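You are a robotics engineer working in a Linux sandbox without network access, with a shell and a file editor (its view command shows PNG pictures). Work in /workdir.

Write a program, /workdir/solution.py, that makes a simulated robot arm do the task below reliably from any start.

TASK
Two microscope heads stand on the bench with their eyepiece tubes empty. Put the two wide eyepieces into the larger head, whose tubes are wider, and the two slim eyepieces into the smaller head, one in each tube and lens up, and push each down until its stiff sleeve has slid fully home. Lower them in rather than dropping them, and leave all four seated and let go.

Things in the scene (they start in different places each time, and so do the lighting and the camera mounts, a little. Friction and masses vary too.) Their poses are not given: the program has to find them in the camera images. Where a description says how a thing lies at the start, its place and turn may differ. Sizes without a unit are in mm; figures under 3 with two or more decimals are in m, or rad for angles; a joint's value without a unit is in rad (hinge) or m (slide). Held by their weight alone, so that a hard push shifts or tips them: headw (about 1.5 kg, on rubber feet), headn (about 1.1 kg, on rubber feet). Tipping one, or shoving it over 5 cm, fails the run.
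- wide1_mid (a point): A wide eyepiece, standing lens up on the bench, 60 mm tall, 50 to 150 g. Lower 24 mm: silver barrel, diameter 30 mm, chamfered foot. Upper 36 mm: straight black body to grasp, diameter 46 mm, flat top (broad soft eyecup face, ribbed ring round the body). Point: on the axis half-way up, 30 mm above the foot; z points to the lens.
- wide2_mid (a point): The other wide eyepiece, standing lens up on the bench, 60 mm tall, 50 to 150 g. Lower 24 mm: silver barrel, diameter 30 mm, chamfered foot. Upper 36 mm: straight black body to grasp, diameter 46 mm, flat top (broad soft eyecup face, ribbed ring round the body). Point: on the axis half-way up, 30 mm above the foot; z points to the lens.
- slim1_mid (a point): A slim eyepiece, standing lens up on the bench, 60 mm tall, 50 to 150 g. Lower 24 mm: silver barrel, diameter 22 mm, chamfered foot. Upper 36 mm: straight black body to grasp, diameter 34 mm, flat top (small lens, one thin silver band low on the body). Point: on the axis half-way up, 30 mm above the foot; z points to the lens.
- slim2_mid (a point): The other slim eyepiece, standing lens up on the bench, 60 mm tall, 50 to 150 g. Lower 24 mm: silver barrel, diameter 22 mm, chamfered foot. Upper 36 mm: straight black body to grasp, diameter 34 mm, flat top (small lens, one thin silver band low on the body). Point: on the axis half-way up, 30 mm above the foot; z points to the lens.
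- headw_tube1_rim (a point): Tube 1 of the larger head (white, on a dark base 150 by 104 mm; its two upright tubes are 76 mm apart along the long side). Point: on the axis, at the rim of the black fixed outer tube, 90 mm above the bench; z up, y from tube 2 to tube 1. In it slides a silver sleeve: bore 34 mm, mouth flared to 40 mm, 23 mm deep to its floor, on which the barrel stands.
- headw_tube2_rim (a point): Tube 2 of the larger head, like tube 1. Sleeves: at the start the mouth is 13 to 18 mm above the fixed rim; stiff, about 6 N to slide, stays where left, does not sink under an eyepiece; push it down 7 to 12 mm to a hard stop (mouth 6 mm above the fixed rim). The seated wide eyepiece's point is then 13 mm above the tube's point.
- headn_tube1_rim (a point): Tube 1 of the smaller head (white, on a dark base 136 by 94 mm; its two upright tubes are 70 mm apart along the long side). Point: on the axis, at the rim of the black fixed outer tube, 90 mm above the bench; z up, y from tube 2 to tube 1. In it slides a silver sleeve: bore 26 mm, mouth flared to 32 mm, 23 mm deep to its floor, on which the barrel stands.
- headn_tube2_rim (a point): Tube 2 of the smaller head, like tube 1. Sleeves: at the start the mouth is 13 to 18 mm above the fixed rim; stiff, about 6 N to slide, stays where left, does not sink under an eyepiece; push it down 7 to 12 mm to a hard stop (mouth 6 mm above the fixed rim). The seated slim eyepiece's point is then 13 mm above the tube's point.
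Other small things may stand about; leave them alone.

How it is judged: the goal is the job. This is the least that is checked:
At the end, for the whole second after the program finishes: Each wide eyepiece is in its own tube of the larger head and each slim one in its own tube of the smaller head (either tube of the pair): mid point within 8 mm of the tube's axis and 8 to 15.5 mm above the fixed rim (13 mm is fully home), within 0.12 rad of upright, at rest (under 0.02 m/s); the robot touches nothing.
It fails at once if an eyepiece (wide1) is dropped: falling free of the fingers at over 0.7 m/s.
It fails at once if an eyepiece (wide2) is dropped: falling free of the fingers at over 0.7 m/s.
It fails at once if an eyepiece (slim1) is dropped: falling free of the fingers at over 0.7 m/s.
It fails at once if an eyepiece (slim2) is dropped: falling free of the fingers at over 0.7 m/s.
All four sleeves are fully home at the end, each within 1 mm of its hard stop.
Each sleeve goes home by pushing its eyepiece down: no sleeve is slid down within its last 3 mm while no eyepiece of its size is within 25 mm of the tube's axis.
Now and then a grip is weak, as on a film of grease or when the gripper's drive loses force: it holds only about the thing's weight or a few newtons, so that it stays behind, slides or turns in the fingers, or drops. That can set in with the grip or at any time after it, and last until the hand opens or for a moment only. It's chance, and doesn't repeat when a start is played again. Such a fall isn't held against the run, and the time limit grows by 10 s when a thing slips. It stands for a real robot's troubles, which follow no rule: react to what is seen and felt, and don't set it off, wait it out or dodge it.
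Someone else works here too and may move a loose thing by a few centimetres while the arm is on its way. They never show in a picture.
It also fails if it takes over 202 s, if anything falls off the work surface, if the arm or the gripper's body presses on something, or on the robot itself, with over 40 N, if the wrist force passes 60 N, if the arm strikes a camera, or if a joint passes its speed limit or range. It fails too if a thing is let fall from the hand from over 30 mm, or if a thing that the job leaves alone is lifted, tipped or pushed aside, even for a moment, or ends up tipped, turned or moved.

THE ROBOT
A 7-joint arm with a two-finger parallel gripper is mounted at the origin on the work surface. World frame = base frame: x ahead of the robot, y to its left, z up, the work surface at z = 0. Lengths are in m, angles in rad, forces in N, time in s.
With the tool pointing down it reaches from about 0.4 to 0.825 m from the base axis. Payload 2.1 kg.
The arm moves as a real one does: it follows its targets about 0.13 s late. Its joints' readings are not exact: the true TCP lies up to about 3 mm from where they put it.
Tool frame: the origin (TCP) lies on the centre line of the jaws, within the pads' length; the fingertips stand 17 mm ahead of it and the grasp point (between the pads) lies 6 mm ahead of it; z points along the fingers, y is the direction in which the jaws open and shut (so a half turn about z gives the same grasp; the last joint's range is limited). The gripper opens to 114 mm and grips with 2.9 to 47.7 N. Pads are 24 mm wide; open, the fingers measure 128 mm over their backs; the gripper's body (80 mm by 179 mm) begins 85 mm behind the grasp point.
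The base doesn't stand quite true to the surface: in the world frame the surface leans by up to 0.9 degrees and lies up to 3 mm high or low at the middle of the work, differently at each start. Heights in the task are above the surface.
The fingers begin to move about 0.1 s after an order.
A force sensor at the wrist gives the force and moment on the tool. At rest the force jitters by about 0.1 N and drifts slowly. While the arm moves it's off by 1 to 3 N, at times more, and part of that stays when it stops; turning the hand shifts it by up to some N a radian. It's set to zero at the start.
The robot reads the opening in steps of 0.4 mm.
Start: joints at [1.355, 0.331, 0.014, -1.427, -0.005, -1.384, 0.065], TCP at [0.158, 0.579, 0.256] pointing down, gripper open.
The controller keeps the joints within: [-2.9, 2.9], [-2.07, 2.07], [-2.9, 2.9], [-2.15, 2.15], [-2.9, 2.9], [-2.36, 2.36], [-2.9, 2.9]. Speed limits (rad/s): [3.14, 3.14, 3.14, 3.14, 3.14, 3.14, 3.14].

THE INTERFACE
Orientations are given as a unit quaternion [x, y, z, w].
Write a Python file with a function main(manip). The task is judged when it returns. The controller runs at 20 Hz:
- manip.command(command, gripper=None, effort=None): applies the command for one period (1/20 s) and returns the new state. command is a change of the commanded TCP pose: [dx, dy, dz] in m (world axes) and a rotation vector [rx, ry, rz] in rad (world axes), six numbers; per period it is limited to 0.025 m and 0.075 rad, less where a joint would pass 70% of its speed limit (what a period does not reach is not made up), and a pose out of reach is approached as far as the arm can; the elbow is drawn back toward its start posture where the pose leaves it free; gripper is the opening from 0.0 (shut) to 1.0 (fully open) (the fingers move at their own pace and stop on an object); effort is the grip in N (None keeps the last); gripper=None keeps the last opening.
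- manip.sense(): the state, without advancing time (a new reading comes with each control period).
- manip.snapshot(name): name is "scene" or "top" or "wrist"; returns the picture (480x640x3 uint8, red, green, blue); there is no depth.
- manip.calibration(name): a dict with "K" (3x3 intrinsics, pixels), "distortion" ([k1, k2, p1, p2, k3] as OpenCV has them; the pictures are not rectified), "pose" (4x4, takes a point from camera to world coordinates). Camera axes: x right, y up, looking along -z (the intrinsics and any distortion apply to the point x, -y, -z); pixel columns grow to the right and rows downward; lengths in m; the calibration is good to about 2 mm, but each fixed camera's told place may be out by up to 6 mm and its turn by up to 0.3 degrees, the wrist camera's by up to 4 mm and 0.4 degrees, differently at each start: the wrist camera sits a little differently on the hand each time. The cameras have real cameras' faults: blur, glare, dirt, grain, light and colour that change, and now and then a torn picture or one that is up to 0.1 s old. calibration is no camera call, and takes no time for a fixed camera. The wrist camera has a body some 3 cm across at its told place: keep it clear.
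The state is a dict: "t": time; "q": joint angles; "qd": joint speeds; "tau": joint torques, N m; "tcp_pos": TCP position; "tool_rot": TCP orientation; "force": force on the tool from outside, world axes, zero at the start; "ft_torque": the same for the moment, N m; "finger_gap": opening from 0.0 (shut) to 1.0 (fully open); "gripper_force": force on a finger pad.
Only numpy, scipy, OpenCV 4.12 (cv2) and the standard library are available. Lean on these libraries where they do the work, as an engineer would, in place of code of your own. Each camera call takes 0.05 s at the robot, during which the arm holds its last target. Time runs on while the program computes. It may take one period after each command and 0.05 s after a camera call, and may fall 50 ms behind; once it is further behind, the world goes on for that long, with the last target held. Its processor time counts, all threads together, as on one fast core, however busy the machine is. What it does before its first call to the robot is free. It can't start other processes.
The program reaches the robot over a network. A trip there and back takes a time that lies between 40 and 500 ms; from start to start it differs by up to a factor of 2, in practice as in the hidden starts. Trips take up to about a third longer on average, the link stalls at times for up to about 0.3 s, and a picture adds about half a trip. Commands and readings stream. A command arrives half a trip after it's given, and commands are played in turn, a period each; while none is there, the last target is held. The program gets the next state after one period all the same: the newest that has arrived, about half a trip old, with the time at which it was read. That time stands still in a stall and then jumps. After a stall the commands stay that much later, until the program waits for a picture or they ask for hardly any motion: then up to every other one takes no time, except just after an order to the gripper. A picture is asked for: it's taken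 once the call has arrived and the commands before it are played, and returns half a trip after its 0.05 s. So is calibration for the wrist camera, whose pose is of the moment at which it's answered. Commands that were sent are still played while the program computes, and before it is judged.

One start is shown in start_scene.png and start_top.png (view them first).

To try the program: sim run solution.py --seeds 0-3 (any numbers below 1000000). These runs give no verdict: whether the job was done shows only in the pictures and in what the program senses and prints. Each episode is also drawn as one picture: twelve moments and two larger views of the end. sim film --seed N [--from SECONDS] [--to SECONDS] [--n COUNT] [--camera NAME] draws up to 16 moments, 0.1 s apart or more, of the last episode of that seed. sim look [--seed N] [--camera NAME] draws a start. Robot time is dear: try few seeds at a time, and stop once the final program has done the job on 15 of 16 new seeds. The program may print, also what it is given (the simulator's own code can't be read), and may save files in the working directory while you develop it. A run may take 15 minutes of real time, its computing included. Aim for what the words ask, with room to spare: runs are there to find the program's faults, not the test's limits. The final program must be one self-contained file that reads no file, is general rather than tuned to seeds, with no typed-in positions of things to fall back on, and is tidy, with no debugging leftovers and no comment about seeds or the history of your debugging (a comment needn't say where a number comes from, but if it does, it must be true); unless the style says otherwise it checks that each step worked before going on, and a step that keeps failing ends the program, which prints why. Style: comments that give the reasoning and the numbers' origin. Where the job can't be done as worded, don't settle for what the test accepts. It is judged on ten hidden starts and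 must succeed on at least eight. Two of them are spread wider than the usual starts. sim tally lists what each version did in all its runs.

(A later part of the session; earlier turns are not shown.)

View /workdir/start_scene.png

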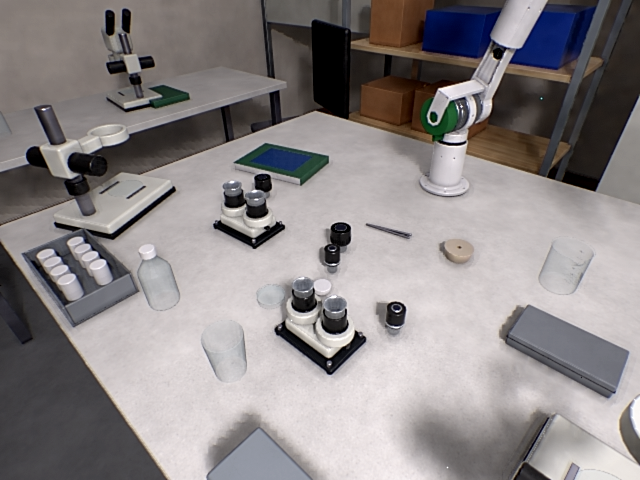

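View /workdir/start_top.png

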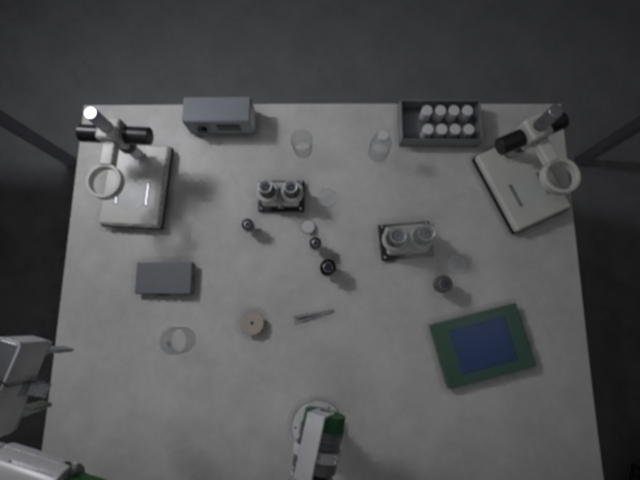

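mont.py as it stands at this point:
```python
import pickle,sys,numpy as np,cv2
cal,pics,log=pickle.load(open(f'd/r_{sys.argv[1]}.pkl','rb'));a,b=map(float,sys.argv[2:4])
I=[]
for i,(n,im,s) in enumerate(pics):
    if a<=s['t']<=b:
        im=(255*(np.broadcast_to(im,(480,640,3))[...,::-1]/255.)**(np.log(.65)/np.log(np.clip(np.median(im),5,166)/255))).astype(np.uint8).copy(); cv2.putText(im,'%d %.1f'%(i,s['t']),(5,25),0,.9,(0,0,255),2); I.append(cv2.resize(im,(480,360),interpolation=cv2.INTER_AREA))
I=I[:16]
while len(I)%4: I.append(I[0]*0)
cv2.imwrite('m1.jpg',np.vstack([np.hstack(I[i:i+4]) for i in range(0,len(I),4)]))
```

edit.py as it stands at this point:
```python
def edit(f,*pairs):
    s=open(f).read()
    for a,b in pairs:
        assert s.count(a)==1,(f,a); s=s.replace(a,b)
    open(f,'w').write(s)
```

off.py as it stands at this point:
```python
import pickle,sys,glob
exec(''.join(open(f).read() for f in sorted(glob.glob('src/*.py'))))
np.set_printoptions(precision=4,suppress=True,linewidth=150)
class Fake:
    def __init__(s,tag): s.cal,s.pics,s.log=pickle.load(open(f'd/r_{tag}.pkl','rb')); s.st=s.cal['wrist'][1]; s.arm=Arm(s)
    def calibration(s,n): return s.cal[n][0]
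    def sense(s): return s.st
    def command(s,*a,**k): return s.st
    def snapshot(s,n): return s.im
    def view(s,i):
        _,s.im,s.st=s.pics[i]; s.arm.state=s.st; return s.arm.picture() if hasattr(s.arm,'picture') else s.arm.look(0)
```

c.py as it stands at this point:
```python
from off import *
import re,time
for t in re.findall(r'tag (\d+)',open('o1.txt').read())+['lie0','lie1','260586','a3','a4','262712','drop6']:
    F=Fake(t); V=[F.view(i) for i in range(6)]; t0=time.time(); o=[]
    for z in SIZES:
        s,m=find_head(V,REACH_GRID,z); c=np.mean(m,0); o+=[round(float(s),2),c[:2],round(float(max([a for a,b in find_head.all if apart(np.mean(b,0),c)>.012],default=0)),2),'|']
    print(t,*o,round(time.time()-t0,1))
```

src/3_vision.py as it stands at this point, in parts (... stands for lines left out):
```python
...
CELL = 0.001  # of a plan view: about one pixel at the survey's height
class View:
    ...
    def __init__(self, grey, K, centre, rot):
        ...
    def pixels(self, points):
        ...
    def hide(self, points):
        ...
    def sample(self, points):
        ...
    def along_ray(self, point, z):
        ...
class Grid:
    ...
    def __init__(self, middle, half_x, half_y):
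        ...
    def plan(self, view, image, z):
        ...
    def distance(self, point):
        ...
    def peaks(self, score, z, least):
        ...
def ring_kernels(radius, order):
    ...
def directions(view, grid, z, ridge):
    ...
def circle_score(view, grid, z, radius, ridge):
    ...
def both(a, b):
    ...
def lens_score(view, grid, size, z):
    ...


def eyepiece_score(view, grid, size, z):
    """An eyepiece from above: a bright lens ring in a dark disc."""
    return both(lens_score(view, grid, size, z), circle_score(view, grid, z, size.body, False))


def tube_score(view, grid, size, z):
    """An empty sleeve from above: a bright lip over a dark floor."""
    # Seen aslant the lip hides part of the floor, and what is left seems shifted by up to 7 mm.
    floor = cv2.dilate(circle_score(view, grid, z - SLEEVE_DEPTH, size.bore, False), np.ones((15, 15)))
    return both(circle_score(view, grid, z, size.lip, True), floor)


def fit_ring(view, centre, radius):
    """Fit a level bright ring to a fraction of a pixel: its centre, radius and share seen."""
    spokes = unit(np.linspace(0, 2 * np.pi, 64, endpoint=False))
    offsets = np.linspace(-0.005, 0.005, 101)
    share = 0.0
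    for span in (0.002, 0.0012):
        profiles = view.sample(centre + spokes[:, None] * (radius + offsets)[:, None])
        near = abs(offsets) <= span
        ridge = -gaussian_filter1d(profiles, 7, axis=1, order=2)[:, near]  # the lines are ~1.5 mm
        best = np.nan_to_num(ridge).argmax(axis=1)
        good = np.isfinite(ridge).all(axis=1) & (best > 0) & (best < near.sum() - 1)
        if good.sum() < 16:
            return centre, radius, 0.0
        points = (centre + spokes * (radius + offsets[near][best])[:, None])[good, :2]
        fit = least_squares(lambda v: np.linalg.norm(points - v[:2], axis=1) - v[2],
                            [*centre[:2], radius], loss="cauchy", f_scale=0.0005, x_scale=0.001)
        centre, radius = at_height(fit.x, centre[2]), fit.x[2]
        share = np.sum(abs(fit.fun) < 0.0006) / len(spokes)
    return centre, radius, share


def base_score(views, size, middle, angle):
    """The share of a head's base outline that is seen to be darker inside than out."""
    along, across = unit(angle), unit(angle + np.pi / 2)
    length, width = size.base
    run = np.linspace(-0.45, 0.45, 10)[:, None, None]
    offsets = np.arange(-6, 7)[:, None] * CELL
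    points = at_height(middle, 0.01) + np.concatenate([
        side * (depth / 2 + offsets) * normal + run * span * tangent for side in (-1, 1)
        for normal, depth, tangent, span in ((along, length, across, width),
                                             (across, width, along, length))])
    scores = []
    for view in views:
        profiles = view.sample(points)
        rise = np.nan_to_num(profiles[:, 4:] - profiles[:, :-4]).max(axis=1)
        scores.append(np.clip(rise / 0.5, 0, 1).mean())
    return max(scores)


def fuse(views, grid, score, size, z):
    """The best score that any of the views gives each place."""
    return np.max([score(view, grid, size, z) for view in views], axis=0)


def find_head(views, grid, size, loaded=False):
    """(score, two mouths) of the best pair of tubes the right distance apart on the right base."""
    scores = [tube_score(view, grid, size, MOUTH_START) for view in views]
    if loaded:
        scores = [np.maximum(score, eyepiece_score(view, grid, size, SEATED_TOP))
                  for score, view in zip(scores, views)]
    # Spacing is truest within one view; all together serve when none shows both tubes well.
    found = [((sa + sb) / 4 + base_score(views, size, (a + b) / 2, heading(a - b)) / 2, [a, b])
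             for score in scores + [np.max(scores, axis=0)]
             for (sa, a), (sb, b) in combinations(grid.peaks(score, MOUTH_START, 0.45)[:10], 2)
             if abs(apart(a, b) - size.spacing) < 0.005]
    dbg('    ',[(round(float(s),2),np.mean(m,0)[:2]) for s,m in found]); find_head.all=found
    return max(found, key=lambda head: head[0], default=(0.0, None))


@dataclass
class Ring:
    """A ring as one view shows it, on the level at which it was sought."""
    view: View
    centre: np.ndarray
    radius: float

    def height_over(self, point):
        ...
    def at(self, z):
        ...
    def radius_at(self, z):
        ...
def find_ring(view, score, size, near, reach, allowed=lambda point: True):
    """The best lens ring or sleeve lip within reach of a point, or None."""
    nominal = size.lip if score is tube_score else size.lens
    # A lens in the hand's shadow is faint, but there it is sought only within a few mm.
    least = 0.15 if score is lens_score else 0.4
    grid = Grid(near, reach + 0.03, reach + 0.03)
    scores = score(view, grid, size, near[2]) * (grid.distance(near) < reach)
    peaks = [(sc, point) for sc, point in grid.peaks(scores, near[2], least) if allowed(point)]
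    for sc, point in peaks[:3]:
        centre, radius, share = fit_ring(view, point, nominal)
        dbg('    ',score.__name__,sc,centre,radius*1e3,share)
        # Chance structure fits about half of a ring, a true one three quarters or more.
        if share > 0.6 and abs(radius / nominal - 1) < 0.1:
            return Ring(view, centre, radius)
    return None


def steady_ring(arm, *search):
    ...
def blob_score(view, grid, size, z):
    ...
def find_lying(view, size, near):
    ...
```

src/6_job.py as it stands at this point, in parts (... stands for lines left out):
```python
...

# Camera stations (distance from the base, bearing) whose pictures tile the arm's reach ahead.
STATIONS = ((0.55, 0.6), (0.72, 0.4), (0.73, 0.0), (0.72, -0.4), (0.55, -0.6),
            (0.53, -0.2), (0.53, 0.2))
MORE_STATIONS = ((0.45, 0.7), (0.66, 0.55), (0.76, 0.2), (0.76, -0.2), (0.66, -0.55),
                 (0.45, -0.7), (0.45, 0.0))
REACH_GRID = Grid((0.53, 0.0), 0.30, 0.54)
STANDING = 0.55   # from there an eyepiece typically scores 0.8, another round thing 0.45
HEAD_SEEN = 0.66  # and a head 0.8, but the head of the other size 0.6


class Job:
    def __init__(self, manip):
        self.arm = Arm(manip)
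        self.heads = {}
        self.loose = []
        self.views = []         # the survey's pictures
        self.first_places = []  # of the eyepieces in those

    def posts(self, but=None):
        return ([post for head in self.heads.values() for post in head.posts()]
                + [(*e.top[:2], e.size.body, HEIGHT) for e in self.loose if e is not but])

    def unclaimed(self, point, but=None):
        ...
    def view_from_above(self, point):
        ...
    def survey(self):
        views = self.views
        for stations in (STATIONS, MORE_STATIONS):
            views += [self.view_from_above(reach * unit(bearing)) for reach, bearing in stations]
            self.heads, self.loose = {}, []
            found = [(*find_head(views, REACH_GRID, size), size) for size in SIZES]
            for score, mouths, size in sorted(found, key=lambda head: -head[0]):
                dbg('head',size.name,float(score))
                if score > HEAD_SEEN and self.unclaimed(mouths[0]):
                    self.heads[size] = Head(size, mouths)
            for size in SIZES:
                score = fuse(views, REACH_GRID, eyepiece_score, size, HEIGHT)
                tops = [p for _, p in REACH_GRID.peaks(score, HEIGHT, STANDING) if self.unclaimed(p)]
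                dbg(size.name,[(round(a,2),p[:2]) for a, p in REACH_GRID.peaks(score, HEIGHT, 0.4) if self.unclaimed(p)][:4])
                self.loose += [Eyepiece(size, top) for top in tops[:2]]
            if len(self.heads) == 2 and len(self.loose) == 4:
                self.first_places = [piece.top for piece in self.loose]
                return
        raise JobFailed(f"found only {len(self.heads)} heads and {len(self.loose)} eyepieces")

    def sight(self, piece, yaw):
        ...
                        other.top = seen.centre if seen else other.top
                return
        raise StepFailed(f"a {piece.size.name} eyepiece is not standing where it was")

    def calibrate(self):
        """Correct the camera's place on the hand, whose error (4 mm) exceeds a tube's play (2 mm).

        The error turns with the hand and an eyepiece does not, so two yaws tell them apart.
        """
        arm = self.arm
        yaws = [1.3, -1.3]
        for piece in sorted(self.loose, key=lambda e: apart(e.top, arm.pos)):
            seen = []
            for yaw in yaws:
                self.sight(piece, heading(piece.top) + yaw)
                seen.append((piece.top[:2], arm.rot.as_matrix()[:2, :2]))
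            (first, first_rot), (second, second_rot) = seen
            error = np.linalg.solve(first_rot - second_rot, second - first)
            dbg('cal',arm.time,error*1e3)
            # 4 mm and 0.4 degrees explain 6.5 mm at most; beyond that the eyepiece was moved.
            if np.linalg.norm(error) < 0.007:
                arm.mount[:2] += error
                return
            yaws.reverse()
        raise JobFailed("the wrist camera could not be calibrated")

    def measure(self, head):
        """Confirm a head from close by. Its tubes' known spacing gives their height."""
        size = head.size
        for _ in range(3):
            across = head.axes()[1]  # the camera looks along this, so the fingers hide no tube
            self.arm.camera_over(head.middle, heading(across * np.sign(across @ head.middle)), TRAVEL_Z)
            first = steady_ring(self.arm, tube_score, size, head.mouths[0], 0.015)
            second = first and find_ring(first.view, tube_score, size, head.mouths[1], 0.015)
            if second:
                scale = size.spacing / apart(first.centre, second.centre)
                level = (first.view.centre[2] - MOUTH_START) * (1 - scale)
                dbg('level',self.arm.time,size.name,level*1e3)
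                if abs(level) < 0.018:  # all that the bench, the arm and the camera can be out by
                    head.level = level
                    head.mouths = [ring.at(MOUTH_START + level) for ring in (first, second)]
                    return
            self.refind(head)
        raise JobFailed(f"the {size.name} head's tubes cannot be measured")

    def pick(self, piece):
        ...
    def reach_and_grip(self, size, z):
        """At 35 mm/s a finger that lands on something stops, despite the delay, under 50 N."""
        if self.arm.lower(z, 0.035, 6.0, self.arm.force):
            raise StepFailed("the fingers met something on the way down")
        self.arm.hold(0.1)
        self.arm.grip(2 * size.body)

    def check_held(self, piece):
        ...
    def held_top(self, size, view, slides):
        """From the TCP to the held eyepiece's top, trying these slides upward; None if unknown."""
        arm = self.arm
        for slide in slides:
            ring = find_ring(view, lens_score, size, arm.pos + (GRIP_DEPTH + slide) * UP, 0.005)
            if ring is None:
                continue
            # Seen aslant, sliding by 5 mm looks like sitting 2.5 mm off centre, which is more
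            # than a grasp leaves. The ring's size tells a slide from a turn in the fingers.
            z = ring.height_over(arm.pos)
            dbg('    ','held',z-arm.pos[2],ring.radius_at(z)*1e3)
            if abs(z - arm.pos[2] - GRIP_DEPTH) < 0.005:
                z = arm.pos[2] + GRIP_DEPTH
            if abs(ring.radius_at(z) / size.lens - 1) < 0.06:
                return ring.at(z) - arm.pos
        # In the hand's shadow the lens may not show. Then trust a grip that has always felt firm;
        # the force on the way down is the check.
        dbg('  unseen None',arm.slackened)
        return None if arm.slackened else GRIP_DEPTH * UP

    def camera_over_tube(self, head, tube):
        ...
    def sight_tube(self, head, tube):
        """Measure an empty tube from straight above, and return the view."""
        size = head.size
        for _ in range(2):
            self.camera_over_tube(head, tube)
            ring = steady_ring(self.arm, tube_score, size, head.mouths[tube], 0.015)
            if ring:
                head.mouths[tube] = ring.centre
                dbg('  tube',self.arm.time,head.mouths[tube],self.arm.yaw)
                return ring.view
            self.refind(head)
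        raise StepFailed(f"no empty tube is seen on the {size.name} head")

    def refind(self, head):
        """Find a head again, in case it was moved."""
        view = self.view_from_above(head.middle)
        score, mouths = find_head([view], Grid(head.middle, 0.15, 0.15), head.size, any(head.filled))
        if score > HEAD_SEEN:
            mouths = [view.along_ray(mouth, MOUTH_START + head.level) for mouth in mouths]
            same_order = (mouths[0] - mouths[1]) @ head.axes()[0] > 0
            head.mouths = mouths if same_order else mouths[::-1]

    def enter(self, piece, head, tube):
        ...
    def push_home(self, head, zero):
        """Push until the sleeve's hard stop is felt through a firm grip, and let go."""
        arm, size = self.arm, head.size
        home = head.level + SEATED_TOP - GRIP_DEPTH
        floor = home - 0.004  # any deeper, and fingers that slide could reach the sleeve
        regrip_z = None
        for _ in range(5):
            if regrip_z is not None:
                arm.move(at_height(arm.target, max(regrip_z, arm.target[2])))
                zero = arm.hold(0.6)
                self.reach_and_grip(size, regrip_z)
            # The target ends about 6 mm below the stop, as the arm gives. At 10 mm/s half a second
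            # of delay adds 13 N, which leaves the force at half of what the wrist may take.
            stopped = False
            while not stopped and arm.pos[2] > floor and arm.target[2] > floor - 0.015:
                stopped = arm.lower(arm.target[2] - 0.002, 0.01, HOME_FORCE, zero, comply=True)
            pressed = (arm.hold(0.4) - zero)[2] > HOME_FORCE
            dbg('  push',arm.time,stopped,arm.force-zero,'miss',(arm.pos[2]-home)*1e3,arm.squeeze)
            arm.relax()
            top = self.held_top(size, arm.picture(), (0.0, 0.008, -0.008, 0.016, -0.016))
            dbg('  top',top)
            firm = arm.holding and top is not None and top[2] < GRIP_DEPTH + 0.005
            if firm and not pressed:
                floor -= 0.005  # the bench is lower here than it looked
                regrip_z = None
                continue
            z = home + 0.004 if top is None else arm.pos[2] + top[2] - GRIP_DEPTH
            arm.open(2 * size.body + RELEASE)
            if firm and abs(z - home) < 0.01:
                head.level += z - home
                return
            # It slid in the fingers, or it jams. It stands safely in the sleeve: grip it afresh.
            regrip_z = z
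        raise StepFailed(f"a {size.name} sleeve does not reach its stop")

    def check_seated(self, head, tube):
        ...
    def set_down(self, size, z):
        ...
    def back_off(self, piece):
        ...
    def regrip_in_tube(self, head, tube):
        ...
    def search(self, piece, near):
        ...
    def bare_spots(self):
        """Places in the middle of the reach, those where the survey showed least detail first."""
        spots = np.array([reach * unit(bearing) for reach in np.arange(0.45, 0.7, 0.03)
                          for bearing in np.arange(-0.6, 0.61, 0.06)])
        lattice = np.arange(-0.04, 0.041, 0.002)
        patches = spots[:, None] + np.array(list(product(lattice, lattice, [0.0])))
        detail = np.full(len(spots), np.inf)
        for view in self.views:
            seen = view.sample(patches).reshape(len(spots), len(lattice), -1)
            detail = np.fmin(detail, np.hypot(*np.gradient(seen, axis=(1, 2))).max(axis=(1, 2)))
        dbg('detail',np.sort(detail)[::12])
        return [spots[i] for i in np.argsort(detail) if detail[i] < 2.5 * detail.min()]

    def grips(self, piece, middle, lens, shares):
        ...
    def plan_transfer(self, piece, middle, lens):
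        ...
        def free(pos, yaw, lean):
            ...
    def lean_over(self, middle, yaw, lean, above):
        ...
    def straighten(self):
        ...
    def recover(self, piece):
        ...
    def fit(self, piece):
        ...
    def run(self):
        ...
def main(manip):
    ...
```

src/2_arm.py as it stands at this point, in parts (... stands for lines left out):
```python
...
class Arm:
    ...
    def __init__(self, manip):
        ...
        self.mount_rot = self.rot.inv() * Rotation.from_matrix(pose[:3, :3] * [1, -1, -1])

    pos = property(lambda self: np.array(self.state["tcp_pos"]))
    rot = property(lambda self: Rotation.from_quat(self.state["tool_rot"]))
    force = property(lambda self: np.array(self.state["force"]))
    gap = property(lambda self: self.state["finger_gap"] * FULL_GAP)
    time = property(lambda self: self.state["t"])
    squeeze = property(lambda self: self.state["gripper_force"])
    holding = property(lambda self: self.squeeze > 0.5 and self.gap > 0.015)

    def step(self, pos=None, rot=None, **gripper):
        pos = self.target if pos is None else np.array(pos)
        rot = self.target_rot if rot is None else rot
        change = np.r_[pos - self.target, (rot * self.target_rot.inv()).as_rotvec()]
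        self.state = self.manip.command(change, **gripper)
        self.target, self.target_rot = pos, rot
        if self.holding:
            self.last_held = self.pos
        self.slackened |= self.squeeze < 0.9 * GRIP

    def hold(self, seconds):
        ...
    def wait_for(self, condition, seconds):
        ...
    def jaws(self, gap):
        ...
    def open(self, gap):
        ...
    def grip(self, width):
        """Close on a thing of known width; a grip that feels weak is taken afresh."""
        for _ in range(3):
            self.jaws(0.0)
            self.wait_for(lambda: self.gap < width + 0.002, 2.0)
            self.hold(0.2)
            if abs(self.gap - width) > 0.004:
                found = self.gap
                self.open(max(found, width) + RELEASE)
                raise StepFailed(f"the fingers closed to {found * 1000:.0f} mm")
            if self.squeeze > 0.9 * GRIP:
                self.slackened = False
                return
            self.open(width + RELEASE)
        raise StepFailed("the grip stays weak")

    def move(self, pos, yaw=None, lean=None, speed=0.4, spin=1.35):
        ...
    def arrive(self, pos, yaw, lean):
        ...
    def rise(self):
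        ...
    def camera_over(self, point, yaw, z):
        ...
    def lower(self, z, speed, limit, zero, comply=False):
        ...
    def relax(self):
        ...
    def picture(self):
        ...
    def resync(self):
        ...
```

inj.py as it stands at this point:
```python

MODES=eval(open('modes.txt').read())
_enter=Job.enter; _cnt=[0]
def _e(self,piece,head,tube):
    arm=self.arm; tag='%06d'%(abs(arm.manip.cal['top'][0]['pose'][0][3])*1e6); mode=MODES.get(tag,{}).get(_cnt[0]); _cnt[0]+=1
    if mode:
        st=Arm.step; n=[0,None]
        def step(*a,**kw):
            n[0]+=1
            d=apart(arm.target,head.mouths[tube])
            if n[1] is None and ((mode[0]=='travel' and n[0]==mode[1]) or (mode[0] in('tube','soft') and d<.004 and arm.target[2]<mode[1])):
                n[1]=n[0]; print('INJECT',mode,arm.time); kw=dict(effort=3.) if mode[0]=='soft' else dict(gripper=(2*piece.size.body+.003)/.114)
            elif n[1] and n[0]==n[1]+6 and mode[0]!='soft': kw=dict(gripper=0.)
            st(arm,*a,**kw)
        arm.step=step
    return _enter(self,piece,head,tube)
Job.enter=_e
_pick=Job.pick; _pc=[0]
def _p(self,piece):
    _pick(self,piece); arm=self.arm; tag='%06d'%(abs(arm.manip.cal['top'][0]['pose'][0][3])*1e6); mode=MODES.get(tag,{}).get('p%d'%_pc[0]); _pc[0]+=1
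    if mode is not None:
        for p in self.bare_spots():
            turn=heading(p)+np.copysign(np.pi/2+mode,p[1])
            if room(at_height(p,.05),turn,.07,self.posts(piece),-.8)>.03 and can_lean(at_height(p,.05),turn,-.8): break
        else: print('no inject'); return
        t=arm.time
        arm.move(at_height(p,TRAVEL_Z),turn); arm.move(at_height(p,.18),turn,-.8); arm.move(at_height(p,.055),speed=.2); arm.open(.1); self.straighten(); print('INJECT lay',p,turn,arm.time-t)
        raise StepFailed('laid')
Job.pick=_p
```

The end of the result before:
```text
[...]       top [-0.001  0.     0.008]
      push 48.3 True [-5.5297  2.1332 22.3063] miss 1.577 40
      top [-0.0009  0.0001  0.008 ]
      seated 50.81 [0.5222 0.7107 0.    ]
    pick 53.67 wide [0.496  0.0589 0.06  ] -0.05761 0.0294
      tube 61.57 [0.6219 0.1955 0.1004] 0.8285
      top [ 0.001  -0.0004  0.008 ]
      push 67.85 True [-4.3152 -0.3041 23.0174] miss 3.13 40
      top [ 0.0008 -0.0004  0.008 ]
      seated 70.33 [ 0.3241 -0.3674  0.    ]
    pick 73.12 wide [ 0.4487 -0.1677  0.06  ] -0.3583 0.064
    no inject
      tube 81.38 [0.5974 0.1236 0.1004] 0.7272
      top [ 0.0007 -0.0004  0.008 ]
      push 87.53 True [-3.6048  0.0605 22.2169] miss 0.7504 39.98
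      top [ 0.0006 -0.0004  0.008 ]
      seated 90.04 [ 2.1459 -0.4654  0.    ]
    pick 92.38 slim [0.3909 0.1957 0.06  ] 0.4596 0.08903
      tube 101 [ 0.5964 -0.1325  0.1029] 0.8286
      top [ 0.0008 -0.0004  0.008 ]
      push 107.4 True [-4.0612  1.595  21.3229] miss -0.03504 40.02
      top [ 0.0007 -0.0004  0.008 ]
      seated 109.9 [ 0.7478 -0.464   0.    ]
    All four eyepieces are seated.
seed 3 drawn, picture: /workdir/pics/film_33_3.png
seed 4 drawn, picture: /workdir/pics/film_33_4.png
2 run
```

```bash
cd /workdir; sed -n '/^cal/,/^level/p' d/l_264392.txt | cut -c1-120; python3 mont.py 264392 22 32; cp m1.jpg m2.jpg; python3 - <<'E'
from edit import edit
s=open('src/3_vision.py').read()
a,b=s.index('    found = [((sa + sb)'),s.index('@dataclass\nclass Ring')
s=s[:a]+'''    pairs = [((sa + sb) / 4 + base_score(views, size, (a + b) / 2, heading(a - b)) / 2, [a, b])
             for score in scores + [np.max(scores, axis=0)]
             for (sa, a), (sb, b) in combinations(grid.peaks(score, MOUTH_START, 0.45)[:10], 2)
             if abs(apart(a, b) - size.spacing) < 0.005]
    # The true head scores about 0.8. That of the other size may pass too, with a lower score.
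    return [pair for pair in pairs if pair[0] > 0.66]


'''+s[b:]
open('src/3_vision.py','w').write(s)
edit('src/3_vision.py',('def find_head(','def find_heads('),('of the best pair of','of each pair of'))
s=open('src/6_job.py').read()
a,b=s.index('            found = [(*find_head'),s.index('            for size in SIZES:\n                score = fuse')
s=s[:a]+'''            choices = [(wide_score + slim_score, wide, slim) for (wide_score, wide), (slim_score, slim)
                       in product(*(find_heads(views, REACH_GRID, size) for size in SIZES))
                       if apart(np.mean(wide, axis=0), np.mean(slim, axis=0)) > SLIM.base[1]]
            if choices:
                _, wide, slim = max(choices, key=lambda choice: choice[0])
                dbg('head',float(_))
                self.heads = {WIDE: Head(WIDE, wide), SLIM: Head(SLIM, slim)}
'''+s[b:]
a,b=s.index('        The error turns with'),s.index('        raise JobFailed("the wrist cam')
s=s[:a]+'''        The error turns with the hand and an eyepiece does not, so two yaws tell them apart. A third
        shows whether the eyepiece was moved meanwhile.
        """
        arm = self.arm
        for piece in sorted(self.loose, key=lambda e: apart(e.top, arm.pos)):
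            rows, seen = [], []
            try:
                for yaw in np.array([1, 0, -1]) * np.copysign(1.3, arm.yaw - heading(piece.top)):
                    self.sight(piece, heading(piece.top) + yaw)
                    rows.extend(np.c_[-arm.rot.as_matrix()[:2, :2], np.eye(2)])
                    seen.extend(piece.top[:2])
            except StepFailed:
                continue
            solution = np.linalg.lstsq(rows, seen, rcond=None)[0]
            dbg('cal',arm.time,solution[:2]*1e3,abs(rows @ solution - seen).max()*1e3)
            if abs(rows @ solution - seen).max() < 0.0015:
                arm.mount[:2] += solution[:2]
                return
'''+s[b:]
open('src/6_job.py','w').write(s)
edit('src/6_job.py',('HEAD_SEEN = 0.66  # and a head 0.8, but the head of the other size 0.6\n',''),('0.55   # from','0.55  # from'),
('''        score, mouths = find_head([view], Grid(head.middle, 0.15, 0.15), head.size, any(head.filled))
        if score > HEAD_SEEN:
''','''        found = find_heads([view], Grid(head.middle, 0.13, 0.13), head.size, any(head.filled))
        if found:
            _, mouths = max(found, key=lambda pair: pair[0])
'''),
('''HOME_FORCE, zero, comply=True)
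''','''HOME_FORCE, zero, comply=True)
                if arm.weak and arm.pos[2] < home + 0.006:
                    break  # it is down on the sleeve's floor, and this grip would only slide
'''),('if firm and not pressed:','if firm and not pressed and not arm.weak:'),('if firm and abs(z','if firm and pressed and abs(z'),
('''        if self.arm.lower(z, 0.035, 6.0, self.arm.force):
            raise StepFailed("the fingers met something on the way down")
        self.arm.hold(0.1)
        self.arm.grip(2 * size.body)
''','''        arm = self.arm
        if arm.lower(z, 0.03, 6.0, arm.force):
            for side in (-1, 1):
                tip = arm.pos + arm.rot.apply([0, side * (arm.gap / 2 + 0.007), TIP])
                self.bumps.append((*tip[:2], 0.005, tip[2] + 0.01))
            raise StepFailed("the fingers met something on the way down")
        arm.hold(0.1)
        arm.grip(2 * size.body)
'''),('At 35 mm/s a finger that lands on something stops, despite the delay, under 50 N.','At 30 mm/s, half a second of delay presses a finger that meets something with 45 N.'),
('''of the eyepieces in those
''','''of the eyepieces in those
        self.bumps = []         # posts where a finger was stopped, so that the next yaw differs
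'''),('for post in head.posts()]\n','for post in head.posts()] + self.bumps\n'),
('if detail[i] < 2.5 * detail.min()]','if detail[i] < max(2.5 * detail.min(), 0.08)]'))
edit('src/2_arm.py',('''    squeeze = property(lambda self: self.state["gripper_force"])
    holding = property(lambda self: self.squeeze > 0.5''','''    weak = property(lambda self: self.state["gripper_force"] < 0.9 * GRIP)
    holding = property(lambda self: self.state["gripper_force"] > 0.5'''),('|= self.squeeze < 0.9 * GRIP','|= self.weak'),('if self.squeeze > 0.9 * GRIP:','if not self.weak:'))
edit('src/6_job.py',('arm.squeeze','arm.state["gripper_force"]'))
E
sed -i 's/np.copysign(np.pi\/2+mode,p\[1\])/np.copysign(np.pi\/2+mode,p[1])/' inj.py
echo "{'262712':{'p2':-1.0,0:('soft',.15)},'302668':{2:('travel',4)}}" > modes.txt
cat src/*.py inj.py harness.py > t.py; sim run t.py --seeds 5-6 | grep -v -e '  z' -e '\[(0' -e detail -e '  top \[' -e '  tube'
```

View /workdir/m2.jpg

```text
cal 21.89 [-0.8585  1.497 ]
     tube_score 0.7195 [0.6213 0.1946 0.1055] 21.3 0.8594
     tube_score 0.7219 [0.6185 0.188  0.1055] 20.67 0.5781
     tube_score 0.7219 [0.6185 0.1879 0.1055] 20.58 0.5469
     tube_score 0.7224 [0.6185 0.1879 0.1055] 20.58 0.5625
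     tube_score 0.7215 [0.6185 0.1879 0.1055] 20.57 0.5625
     tube_score 0.7213 [0.6185 0.1879 0.1055] 20.58 0.5469
     [(0.82, array([0.6105, 0.1585])), (0.82, array([0.6105, 0.1585]))]
     tube_score 0.7267 [0.6213 0.1946 0.1055] 21.29 0.875
     tube_score 0.7268 [0.6213 0.1949 0.1055] 21.26 0.8281
     tube_score 0.7244 [0.5979 0.124  0.1055] 21.13 0.875
level 29.08 wide -5.052
seed 5: ran (179.62 s, 3.77 s of it while the program computed)
  peaks (forces smoothed over 0.04 s; joint_speed as a share of its limit): {'wrist_N': 23.08, 'joint_speed': 0.58}
  printed:
    tag 262712
    head 1.705
    cal 22.66 [-3.2982 -0.1183] 0.119
    level 24.87 slim -2.091
    level 27.7 wide -6.209
    pick 30.08 wide [0.5762 0.0742 0.06  ] 0.8204 0.02819
    INJECT ('soft', 0.15) 41.7167
      push 44.77 False [-1.2476  0.5845  7.6853] miss 1.315 3.006
      push 48.42 True [-4.9918  2.6802 22.0862] miss 2.283 40.04
      seated 50.92 [ 0.8537 -0.8069  0.    ]
    pick 53.61 slim [0.5462 0.2526 0.06  ] -0.09246 0.03207
      push 68.22 True [-4.2824 -0.2774 19.9592] miss 1.454 39.96
      seated 70.73 [-0.2534 -0.3386  0.    ]
    pick 73.77 wide [ 0.5158 -0.32    0.06  ] -0.5527 0.03086
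    no inject
    At 90 s: no empty tube is seen on the wide head.
      setdown 0.004686 [-1.843   2.6491 17.2531]
    pick 101.3 wide [ 0.5183 -0.3226  0.06  ] -0.5549 0.03094
    At 118 s: no empty tube is seen on the wide head.
      setdown -0.0003018 [-2.8425  2.7979 16.9112]
    pick 128.6 wide [ 0.5193 -0.3238  0.06  ] -0.5562 0.03169
    At 144 s: no empty tube is seen on the wide head.
      setdown -0.0001858 [-2.0006  2.1735 15.0424]
    pick 155.1 wide [ 0.5202 -0.3251  0.06  ] -0.5587 0.03235
    At 170 s: no empty tube is seen on the wide head.
      setdown -0.0001838 [-1.9104  2.3161 14.4953]
    Stopped: four attempts with a wide eyepiece failed.
seed 6: ran (181.14 s, 4.85 s of it while the program computed)
  peaks (forces smoothed over 0.04 s; joint_speed as a share of its limit): {'wrist_N': 30.82, 'joint_speed': 0.56}
  printed:
    tag 302668
    head 1.662
    cal 26.56 [-0.078  0.285] 0.1591
    level 29.3 wide 1.212
    level 32.77 slim 0.3277
    pick 36.1 slim [0.4828 0.0289 0.06  ] -0.114 0.02597
      push 52.19 True [-4.7271  1.9882 23.603 ] miss 2.476 40
      seated 55.17 [1.06   0.0836 0.    ]
    pick 58.86 wide [0.5524 0.3439 0.06  ] -1.008 0.06404
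      push 74.35 True [-6.412  -0.4539 23.6193] miss 3.672 40.02
      seated 77.32 [1.4959 0.2187 0.    ]
    pick 80.33 wide [ 0.5304 -0.0687  0.06  ] -1.178 0.064
    INJECT ('travel', 4) 86.7
    At 89 s: a wide eyepiece slipped out of the fingers.
    patch 91.74 1.617 [ 0.591  -0.0949  0.023 ]
    lying wide 0.6471 336 [ 0.5943 -0.0899  0.023 ]
    lying slim 0.5007 336 [ 0.5927 -0.0935  0.017 ]
    transfer 94.1 (array([ 0.5943, -0.0899,  0.023 ]), np.float64(-0.418879020478639), np.float64(0.0)) (array([0.4374, 0.2622, 0.023 ]), np.float64(1.5399999999999987), np.float64(0.0)) False
      q [-0.0799  0.5228 -0.0118 -1.6832  0.0072 -0.9347  0.3243]
      setdown 0.0008922 [-2.2602 -1.4503 22.4293]
      q [ 0.6274  0.37   -0.0195 -1.9181  0.0104 -0.8532 -0.9356]
    patch 113 1.231 [0.45   0.2615 0.023 ]
    lying wide 0.7097 88 [0.436 0.264 0.023]
    lying slim 0.5194 84 [0.4331 0.2643 0.017 ]
    transfer 115.5 (array([0.436, 0.264, 0.023]), np.float64(1.53588974175501), np.float64(0.6108652381980153)) (array([0.4371, 0.107 , 0.042 ]), np.float64(1.8107963267948959), np.float64(-0.9599310885968813)) True
      q [ 0.9118  0.6685 -0.083  -1.6363 -0.3372 -1.3396 -0.5406]
      setdown -0.001599 [ 0.0402 -0.9623  9.3681]
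      q [-0.3613  0.5728  0.1357 -1.9067  0.7804 -1.3109 -2.503 ]
    pick 139.5 wide [0.4347 0.1146 0.06  ] 0.24 0.06549
      push 154.7 True [-4.651   0.057  24.4758] miss -0.2576 40.06
      seated 157.7 [ 1.2024 -0.5669  0.    ]
    pick 160.8 slim [ 0.4459 -0.1984  0.06  ] -0.4205 0.08242
      push 176.2 True [-5.2132  1.2859 22.1548] miss -0.6864 40
      seated 179.2 [ 0.8924 -0.0486  0.    ]
    All four eyepieces are seated.
seed 5 drawn, picture: /workdir/pics/film_35_5.png
seed 6 drawn, picture: /workdir/pics/film_35_6.png
2 run
```

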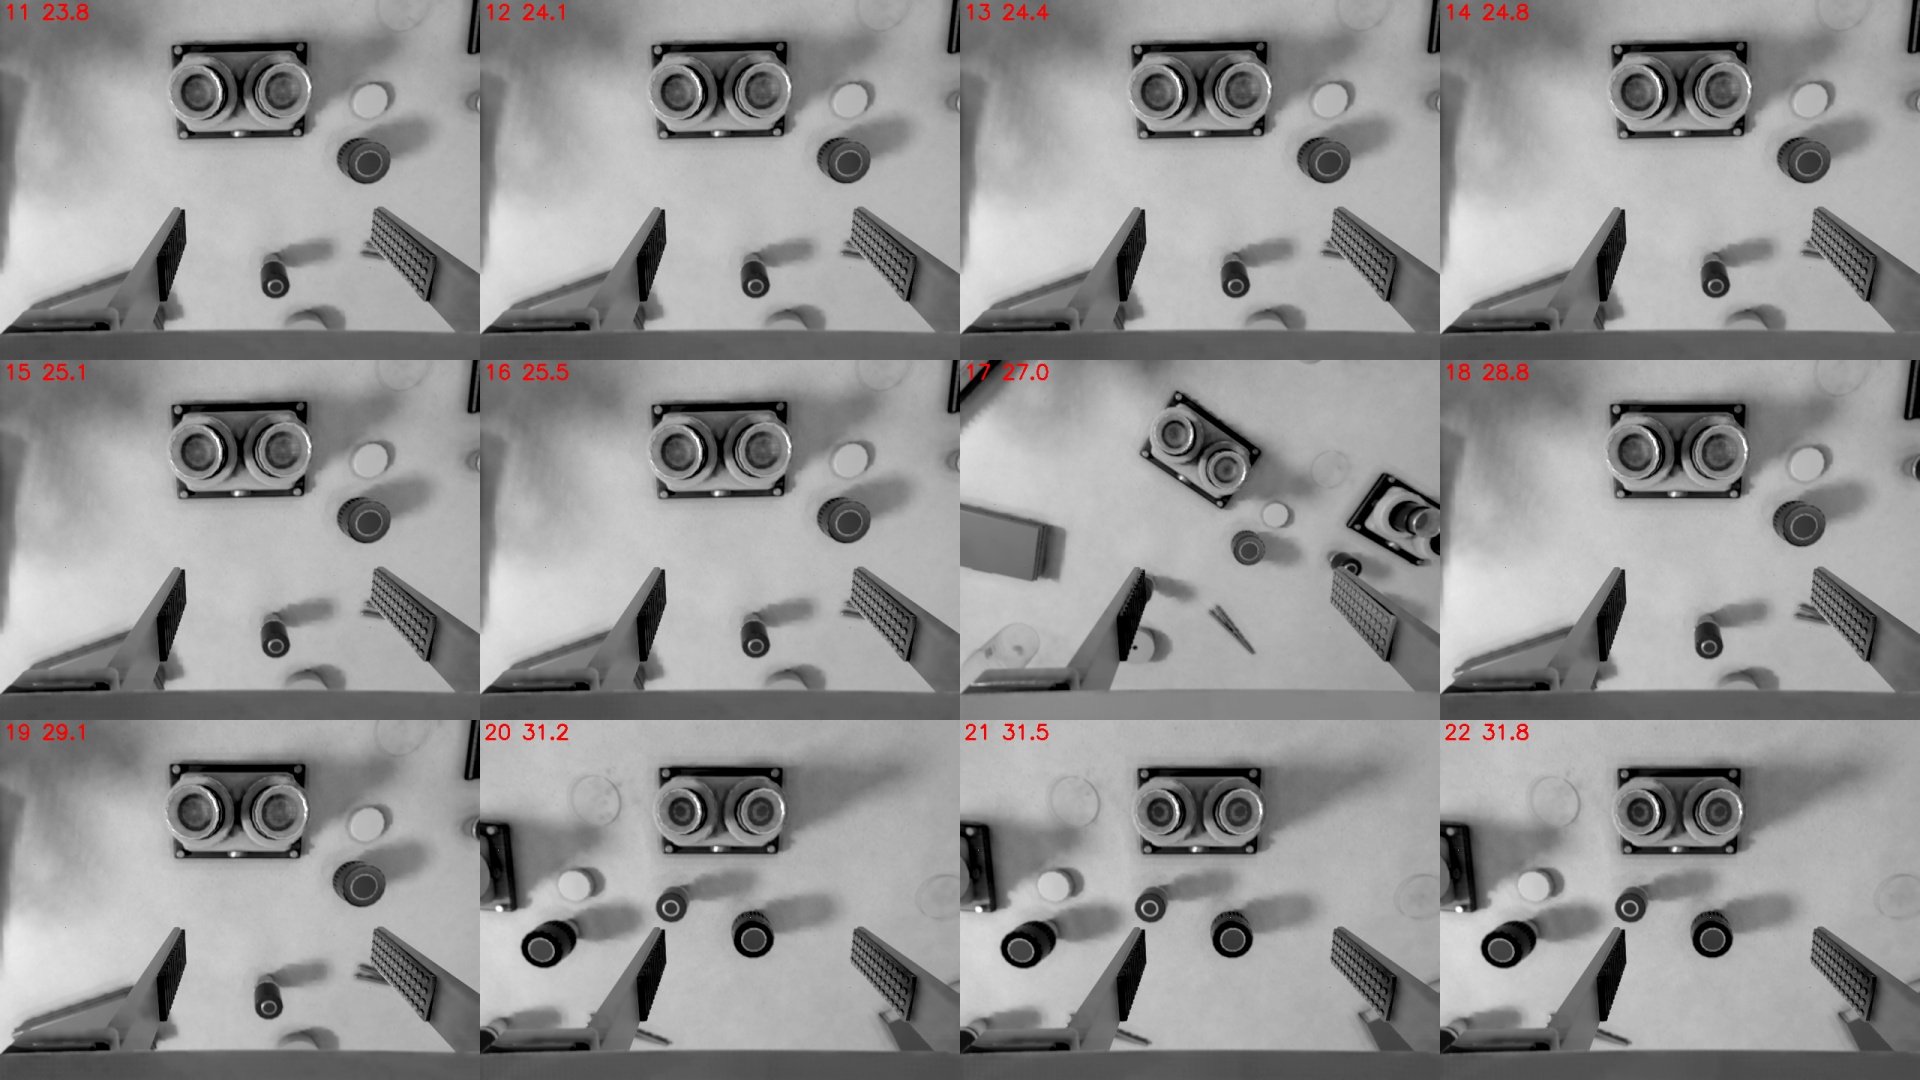

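```bash
cd /workdir; sed -n '/^pick 73/,/^pick 101/p' d/l_262712.txt | cut -c1-120; cat > c.py <<'E'
from off import *
I=[]
for t,ts in (('262712',(27.7,39,82.3,89)),('264392',(24.4,61.5)),('286372',(32.4,76.7))):
    F=Fake(t)
    for x in ts:
        v=F.view(int(np.argmin([abs(p[2]['t']-x) for p in F.pics]))); u=v.pixels(at_height(v.centre,.1)).astype(int); c=v.log[u[1]-75:u[1]+75,u[0]-75:u[0]+75]
        I.append(cv2.resize(np.clip((c+2)*90,0,255).astype('u1'),(480,480),interpolation=cv2.INTER_CUBIC))
cv2.imwrite('m1.jpg',np.vstack([np.hstack(I[:4]),np.hstack(I[4:])]))
E
python3 c.py
```

View /workdir/m1.jpg

```text
pick 73.77 wide [ 0.5158 -0.32    0.06  ] -0.5527 0.03086
     lens_score 0.5301 [ 0.5182 -0.3209  0.06  ] 12.41 1
     lens_score 0.5406 [ 0.5182 -0.3209  0.06  ] 12.44 1
  z 0.05356 0.3136 12.84
detail [0.0281 0.0367 0.0416 0.0701 0.1195 0.1952 0.2931 0.7491 1.1188 1.4009 1.6832 1.7801 1.8492 1.9321 2.0224 2.2195]
     tube_score 0.6707 [ 0.5708 -0.103   0.0993] 21.54 0.5156
     tube_score 0.6667 [ 0.5752 -0.0994  0.0993] 20.19 0.5625
     tube_score 0.6625 [ 0.5715 -0.1035  0.0993] 21.75 0.4531
     tube_score 0.6568 [ 0.57   -0.0943  0.0993] 20.43 0.5781
     tube_score 0.6873 [ 0.5706 -0.1029  0.102 ] 21.35 0.4688
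     tube_score 0.6717 [ 0.571  -0.1032  0.102 ] 21.46 0.4844
     tube_score 0.6808 [ 0.571  -0.1032  0.102 ] 21.51 0.4531
  setdown 0.004686 [-1.843   2.6491 17.2531]
     eyepiece_score 0.6575 [ 0.5183 -0.3224  0.06  ] 12.56 1
     eyepiece_score 0.6654 [ 0.5183 -0.3226  0.06  ] 12.57 1
pick 101.3 wide [ 0.5183 -0.3226  0.06  ] -0.5549 0.03094
```

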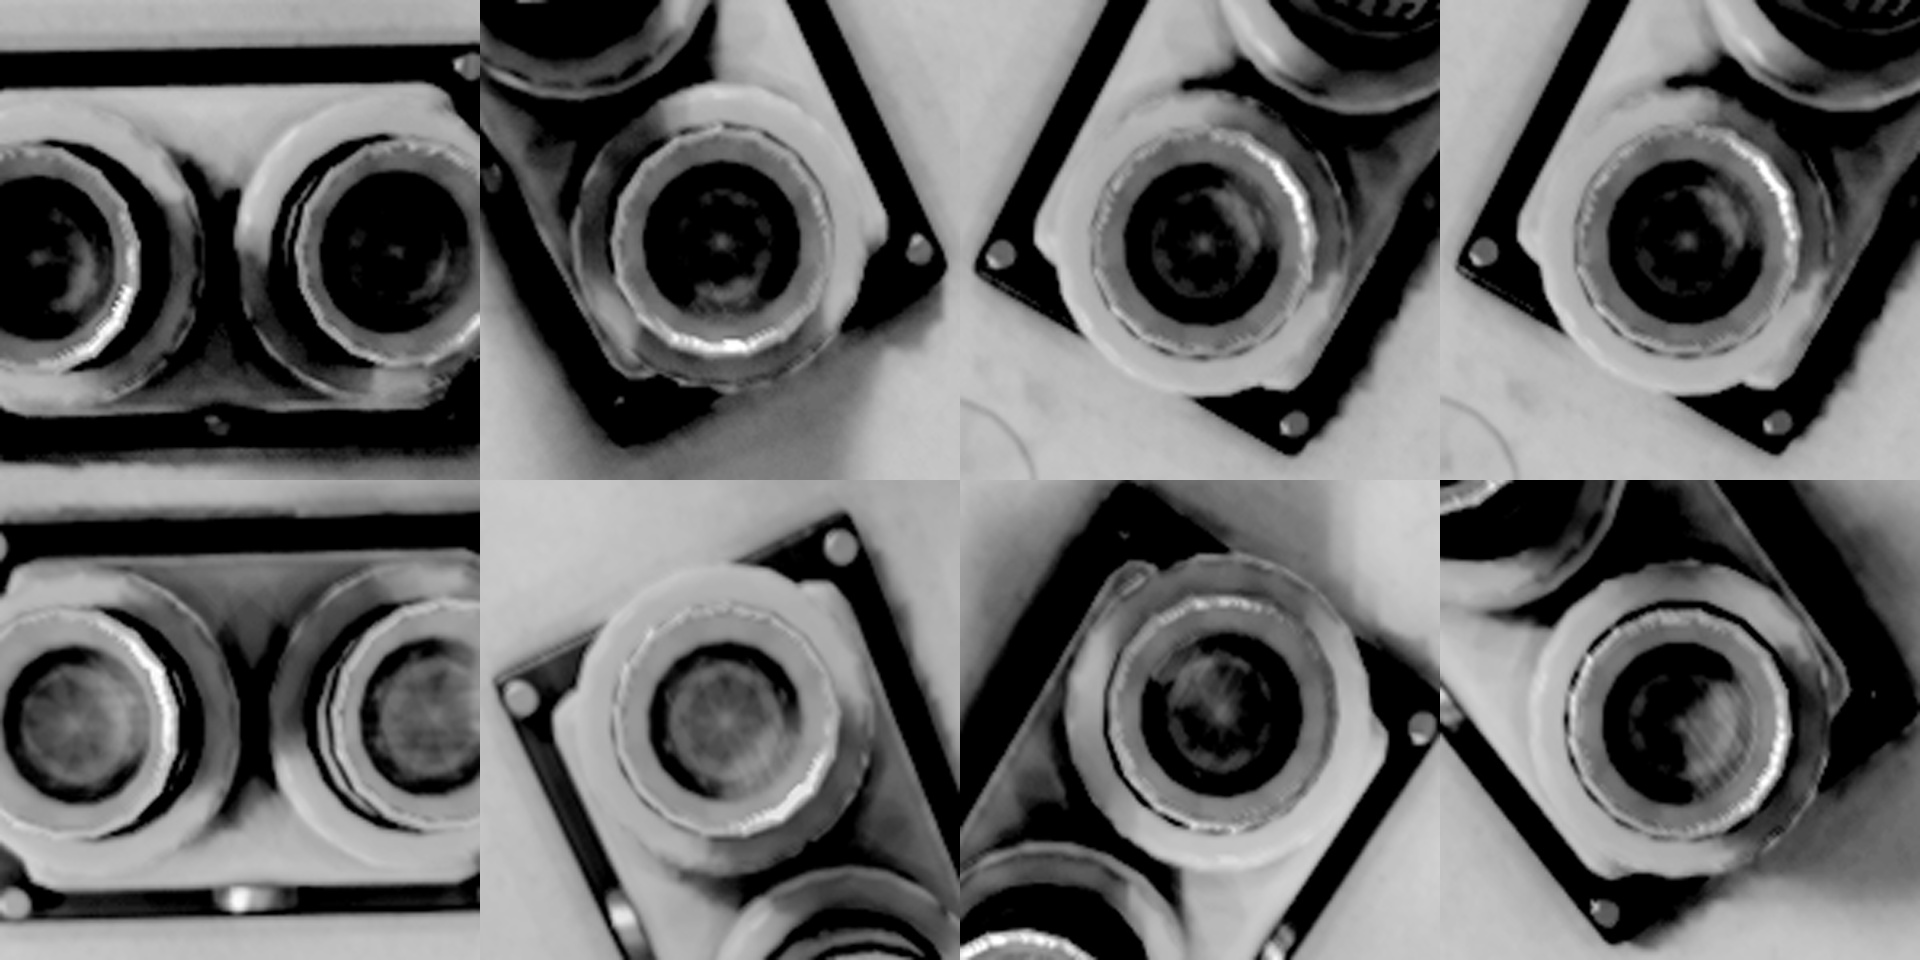

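```bash
cd /workdir; python3 - <<'E'
from edit import edit
s=open('src/3_vision.py').read()
a,b=s.index('def fit_ring('),s.index('def base_score(')
s=s[:a]+'''def fit_ring(view, centre, radius, sunk=False):
    """Fit a level circle to a fraction of a pixel: its centre, its radius and the share that fits.

    The circle is a bright line or, if sunk, the edge of a sleeve's dark floor.
    """
    spokes = unit(np.linspace(0, 2 * np.pi, 64, endpoint=False))
    if sunk:  # drop the side where the sleeve's wall hides over 0.5 mm of the floor
        sight = view.centre - centre
        spokes = spokes[spokes @ sight * SLEEVE_DEPTH / sight[2] < 0.0005]
    offsets = np.linspace(-0.005, 0.005, 101)
    for span in (0.0025, 0.0012):
        profiles = view.sample(centre + spokes[:, None] * (radius + offsets)[:, None])
        near = abs(offsets) <= span
        # Smoothing over 0.7 mm suits the bright lines, which are about 1.5 mm wide.
        response = (gaussian_filter1d(profiles, 7, axis=1, order=1) if sunk
                    else -gaussian_filter1d(profiles, 7, axis=1, order=2))[:, near]
        best = np.nan_to_num(response).argmax(axis=1)
        good = np.isfinite(response).all(axis=1) & (best > 0) & (best < near.sum() - 1)
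        if good.sum() < 16:
            return centre, radius, 0.0
        points = (centre + spokes * (radius + offsets[near][best])[:, None])[good, :2]
        fit = least_squares(lambda v: np.linalg.norm(points - v[:2], axis=1) - v[2],
                            [*centre[:2], radius], loss="cauchy", f_scale=0.0005, x_scale=0.001)
        centre, radius = at_height(fit.x, centre[2]), fit.x[2]
    return centre, radius, np.sum(abs(fit.fun) < 0.0006) / len(spokes)


'''+s[b:]
open('src/3_vision.py','w').write(s)
edit('src/3_vision.py',('''def tube_score(''','''def floor_score(view, grid, size, z):
    """The dark floor of a sleeve whose mouth is at z. From close above it is its sharpest mark."""
    return circle_score(view, grid, z - SLEEVE_DEPTH, size.bore, False)


def tube_score('''),('cv2.dilate(circle_score(view, grid, z - SLEEVE_DEPTH, size.bore, False),','cv2.dilate(floor_score(view, grid, size, z),'),
('''lens ring or sleeve lip within reach of a point, or None."""
    nominal = size.lip if score is tube_score else size.lens
''','''lens ring, or floor of a sleeve, within reach of a top or a mouth; or None."""
    sunk = score is floor_score
    nominal, depth = (size.bore, SLEEVE_DEPTH) if sunk else (size.lens, 0.0)
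'''),('fit_ring(view, point, nominal)','fit_ring(view, point - depth * UP, nominal, sunk)'))
edit('src/6_job.py',('steady_ring(self.arm, tube_score, size, head.mouths[0]','steady_ring(self.arm, floor_score, size, head.mouths[0]'),('first.view, tube_score','first.view, floor_score'),
('steady_ring(self.arm, tube_score, size, head.mouths[tube]','steady_ring(self.arm, floor_score, size, head.mouths[tube]'),
('(first.view.centre[2] - MOUTH_START) *','(first.view.centre[2] - first.centre[2]) *'),
('''[ring.at(MOUTH_START + level) for ring in (first, second)]''','''[ring.at(ring.centre[2] + level) + SLEEVE_DEPTH * UP
                                   for ring in (first, second)]'''),
('''                if abs(level) < 0.018:  # all that the bench, the arm and the camera can be out by
                    head.level = level
''','''                if abs(level) < 0.018:  # all that the bench, the arm and the camera can be out by
                    head.level = level
'''),('head.mouths[tube] = ring.centre\n','head.mouths[tube] = ring.centre + SLEEVE_DEPTH * UP\n'))
E
cat > c.py <<'E'
from off import *
import re
for t in re.findall(r'tag (\d+)',open('o1.txt').read())+['260586','258489','264392','262712','302668']:
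    F=Fake(t); L=open(f'd/l_{t}.txt').read().split('\n'); num=lambda l:[float(x) for x in re.findall(r'-?\d+\.?\d*',l)]
    F.arm.mount[:2]+=np.array(num([l for l in L if l.startswith('cal')][0])[1:3])/1e3
    idx=lambda x:int(np.argmin([abs(p[2]['t']-x) for p in F.pics])); o=[];M={}
    for l in L+(['pick wide','  tube 82.3 0.5708 -0.0975 0.1'] if t=='262712' else []):
        if l.startswith('pick'): z=WIDE if 'wide' in l else SLIM
        if l.startswith('  tube'):
            n=num(l); v=F.view(idx(n[0])); r=find_ring(v,floor_score,z,np.array(n[1:4]),.015); w=sys.modules['off']._LOG[-1].split()
            o.append('%s %.2f r%s sh%.2f d%.1f'%(z.name[0],float(w[1]),w[-2],float(w[-1]),apart(r.centre,n[1:4])*1e3 if r else -1))
    print(t,' | '.join(o))
    for l in L:
        if l.startswith('level'):
            z=WIDE if 'wide' in l else SLIM; v=F.view(idx(num(l)[0])); y=F.arm.rot.apply([0,z.spacing/2,0]); R=[find_ring(v,floor_score,z,at_height(v.centre+k*y,MOUTH_START),.015) for k in(1,-1)]
            print('   ',l,all(R) and round((v.centre[2]-R[0].centre[2])*(1-z.spacing/apart(R[0].centre,R[1].centre))*1e3,1),[x.split()[1:2]+x.split()[-2:] for x in sys.modules['off']._LOG[-2:]])
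E
python3 c.py
```

```text
301918 w 0.85 r16.42 sh1.00 d0.5 | w 0.86 r16.45 sh0.98 d0.3 | s 0.88 r12.51 sh1.00 d0.1 | s 0.86 r12.51 sh1.00 d0.3
252153 w 0.85 r16.47 sh0.97 d0.5 | w 0.84 r16.27 sh1.00 d0.5 | s 0.90 r12.49 sh1.00 d0.2 | s 0.89 r12.57 sh1.00 d0.3
259937 s 0.94 r12.48 sh1.00 d0.1 | w 0.91 r16.22 sh1.00 d0.5 | w 0.91 r16.19 sh1.00 d0.2 | s 0.94 r12.47 sh1.00 d0.3
297517 w 0.83 r16.4 sh0.88 d0.3 | s 0.82 r12.25 sh0.95 d0.2 | s 0.79 r12.14 sh0.89 d0.2 | w 0.82 r16.46 sh0.92 d0.6
275069 w 0.87 r16.45 sh0.97 d0.7 | s 0.84 r12.43 sh1.00 d0.3 | w 0.86 r16.42 sh0.89 d0.4 | s 0.84 r12.44 sh1.00 d0.3
256523 w 0.60 r17.21 sh0.86 d1.2 | s 0.76 r12.46 sh0.81 d0.1 | s 0.82 r12.47 sh0.88 d0.1 | w 0.58 r17.2 sh0.80 d1.1
266167 s 0.81 r12.29 sh0.98 d0.1 | w 0.85 r16.48 sh0.94 d0.4 | s 0.74 r12.2 sh1.00 d0.1 | w 0.83 r16.4 sh0.97 d0.5
286372 w 0.89 r17.21 sh0.86 d1.3 | w 0.83 r16.29 sh0.94 d0.3 | w 0.84 r16.4 sh0.88 d0.2 | s 0.93 r12.83 sh1.00 d0.1 | s 0.93 r12.82 sh1.00 d0.2
260586 
258489 s 0.93 r12.75 sh1.00 d0.1 | s 0.93 r12.71 sh1.00 d0.2 | w 0.87 r16.94 sh1.00 d0.4 | w 0.88 r17.02 sh1.00 d0.2
    level 27.13 slim -1.335 2.1 [['0.9043', '12.78', '1'], ['0.9345', '12.94', '1']]
    level 30.37 wide -6.711 -3.4 [['0.8863', '16.53', '0.9143'], ['0.9175', '16.55', '1']]
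264392 s 0.86 r12.75 sh1.00 d0.1 | w 0.87 r16.66 sh1.00 d0.3 | w 0.87 r16.59 sh1.00 d0.5 | s 0.91 r12.53 sh1.00 d0.1
    level 29.08 wide -5.052 3.4 [['0.8324', '15.95', '0.8333'], ['0.8697', '16.34', '1']]
    level 31.84 slim -2.592 0.6 [['0.858', '12.53', '1'], ['0.8919', '12.41', '1']]
262712 w 0.91 r16.83 sh0.92 d0.1 | s 0.90 r12.77 sh0.84 d0.2 | w 0.90 r16.93 sh0.92 d1.0
    level 24.87 slim -2.091 -1.3 [['0.8869', '13.05', '0.7714'], ['0.9048', '12.79', '1']]
    level 27.7 wide -6.209 -0.2 [['0.8947', '16.61', '0.9167'], ['0.9116', '16.95', '1']]
302668 s 0.85 r12.83 sh1.00 d0.0 | w 0.85 r16.63 sh0.98 d0.3 | w 0.86 r16.67 sh0.98 d0.2 | w 0.87 r16.64 sh0.95 d0.1 | s 0.87 r12.88 sh1.00 d0.2
    level 29.3 wide 1.212 3.5 [['0.8121', '17.4', '0.8'], ['0.86', '16.79', '0.9429']]
    level 32.77 slim 0.3277 4.1 [['0.8582', '12.72', '1'], ['0.8834', '12.78', '0.9722']]
```

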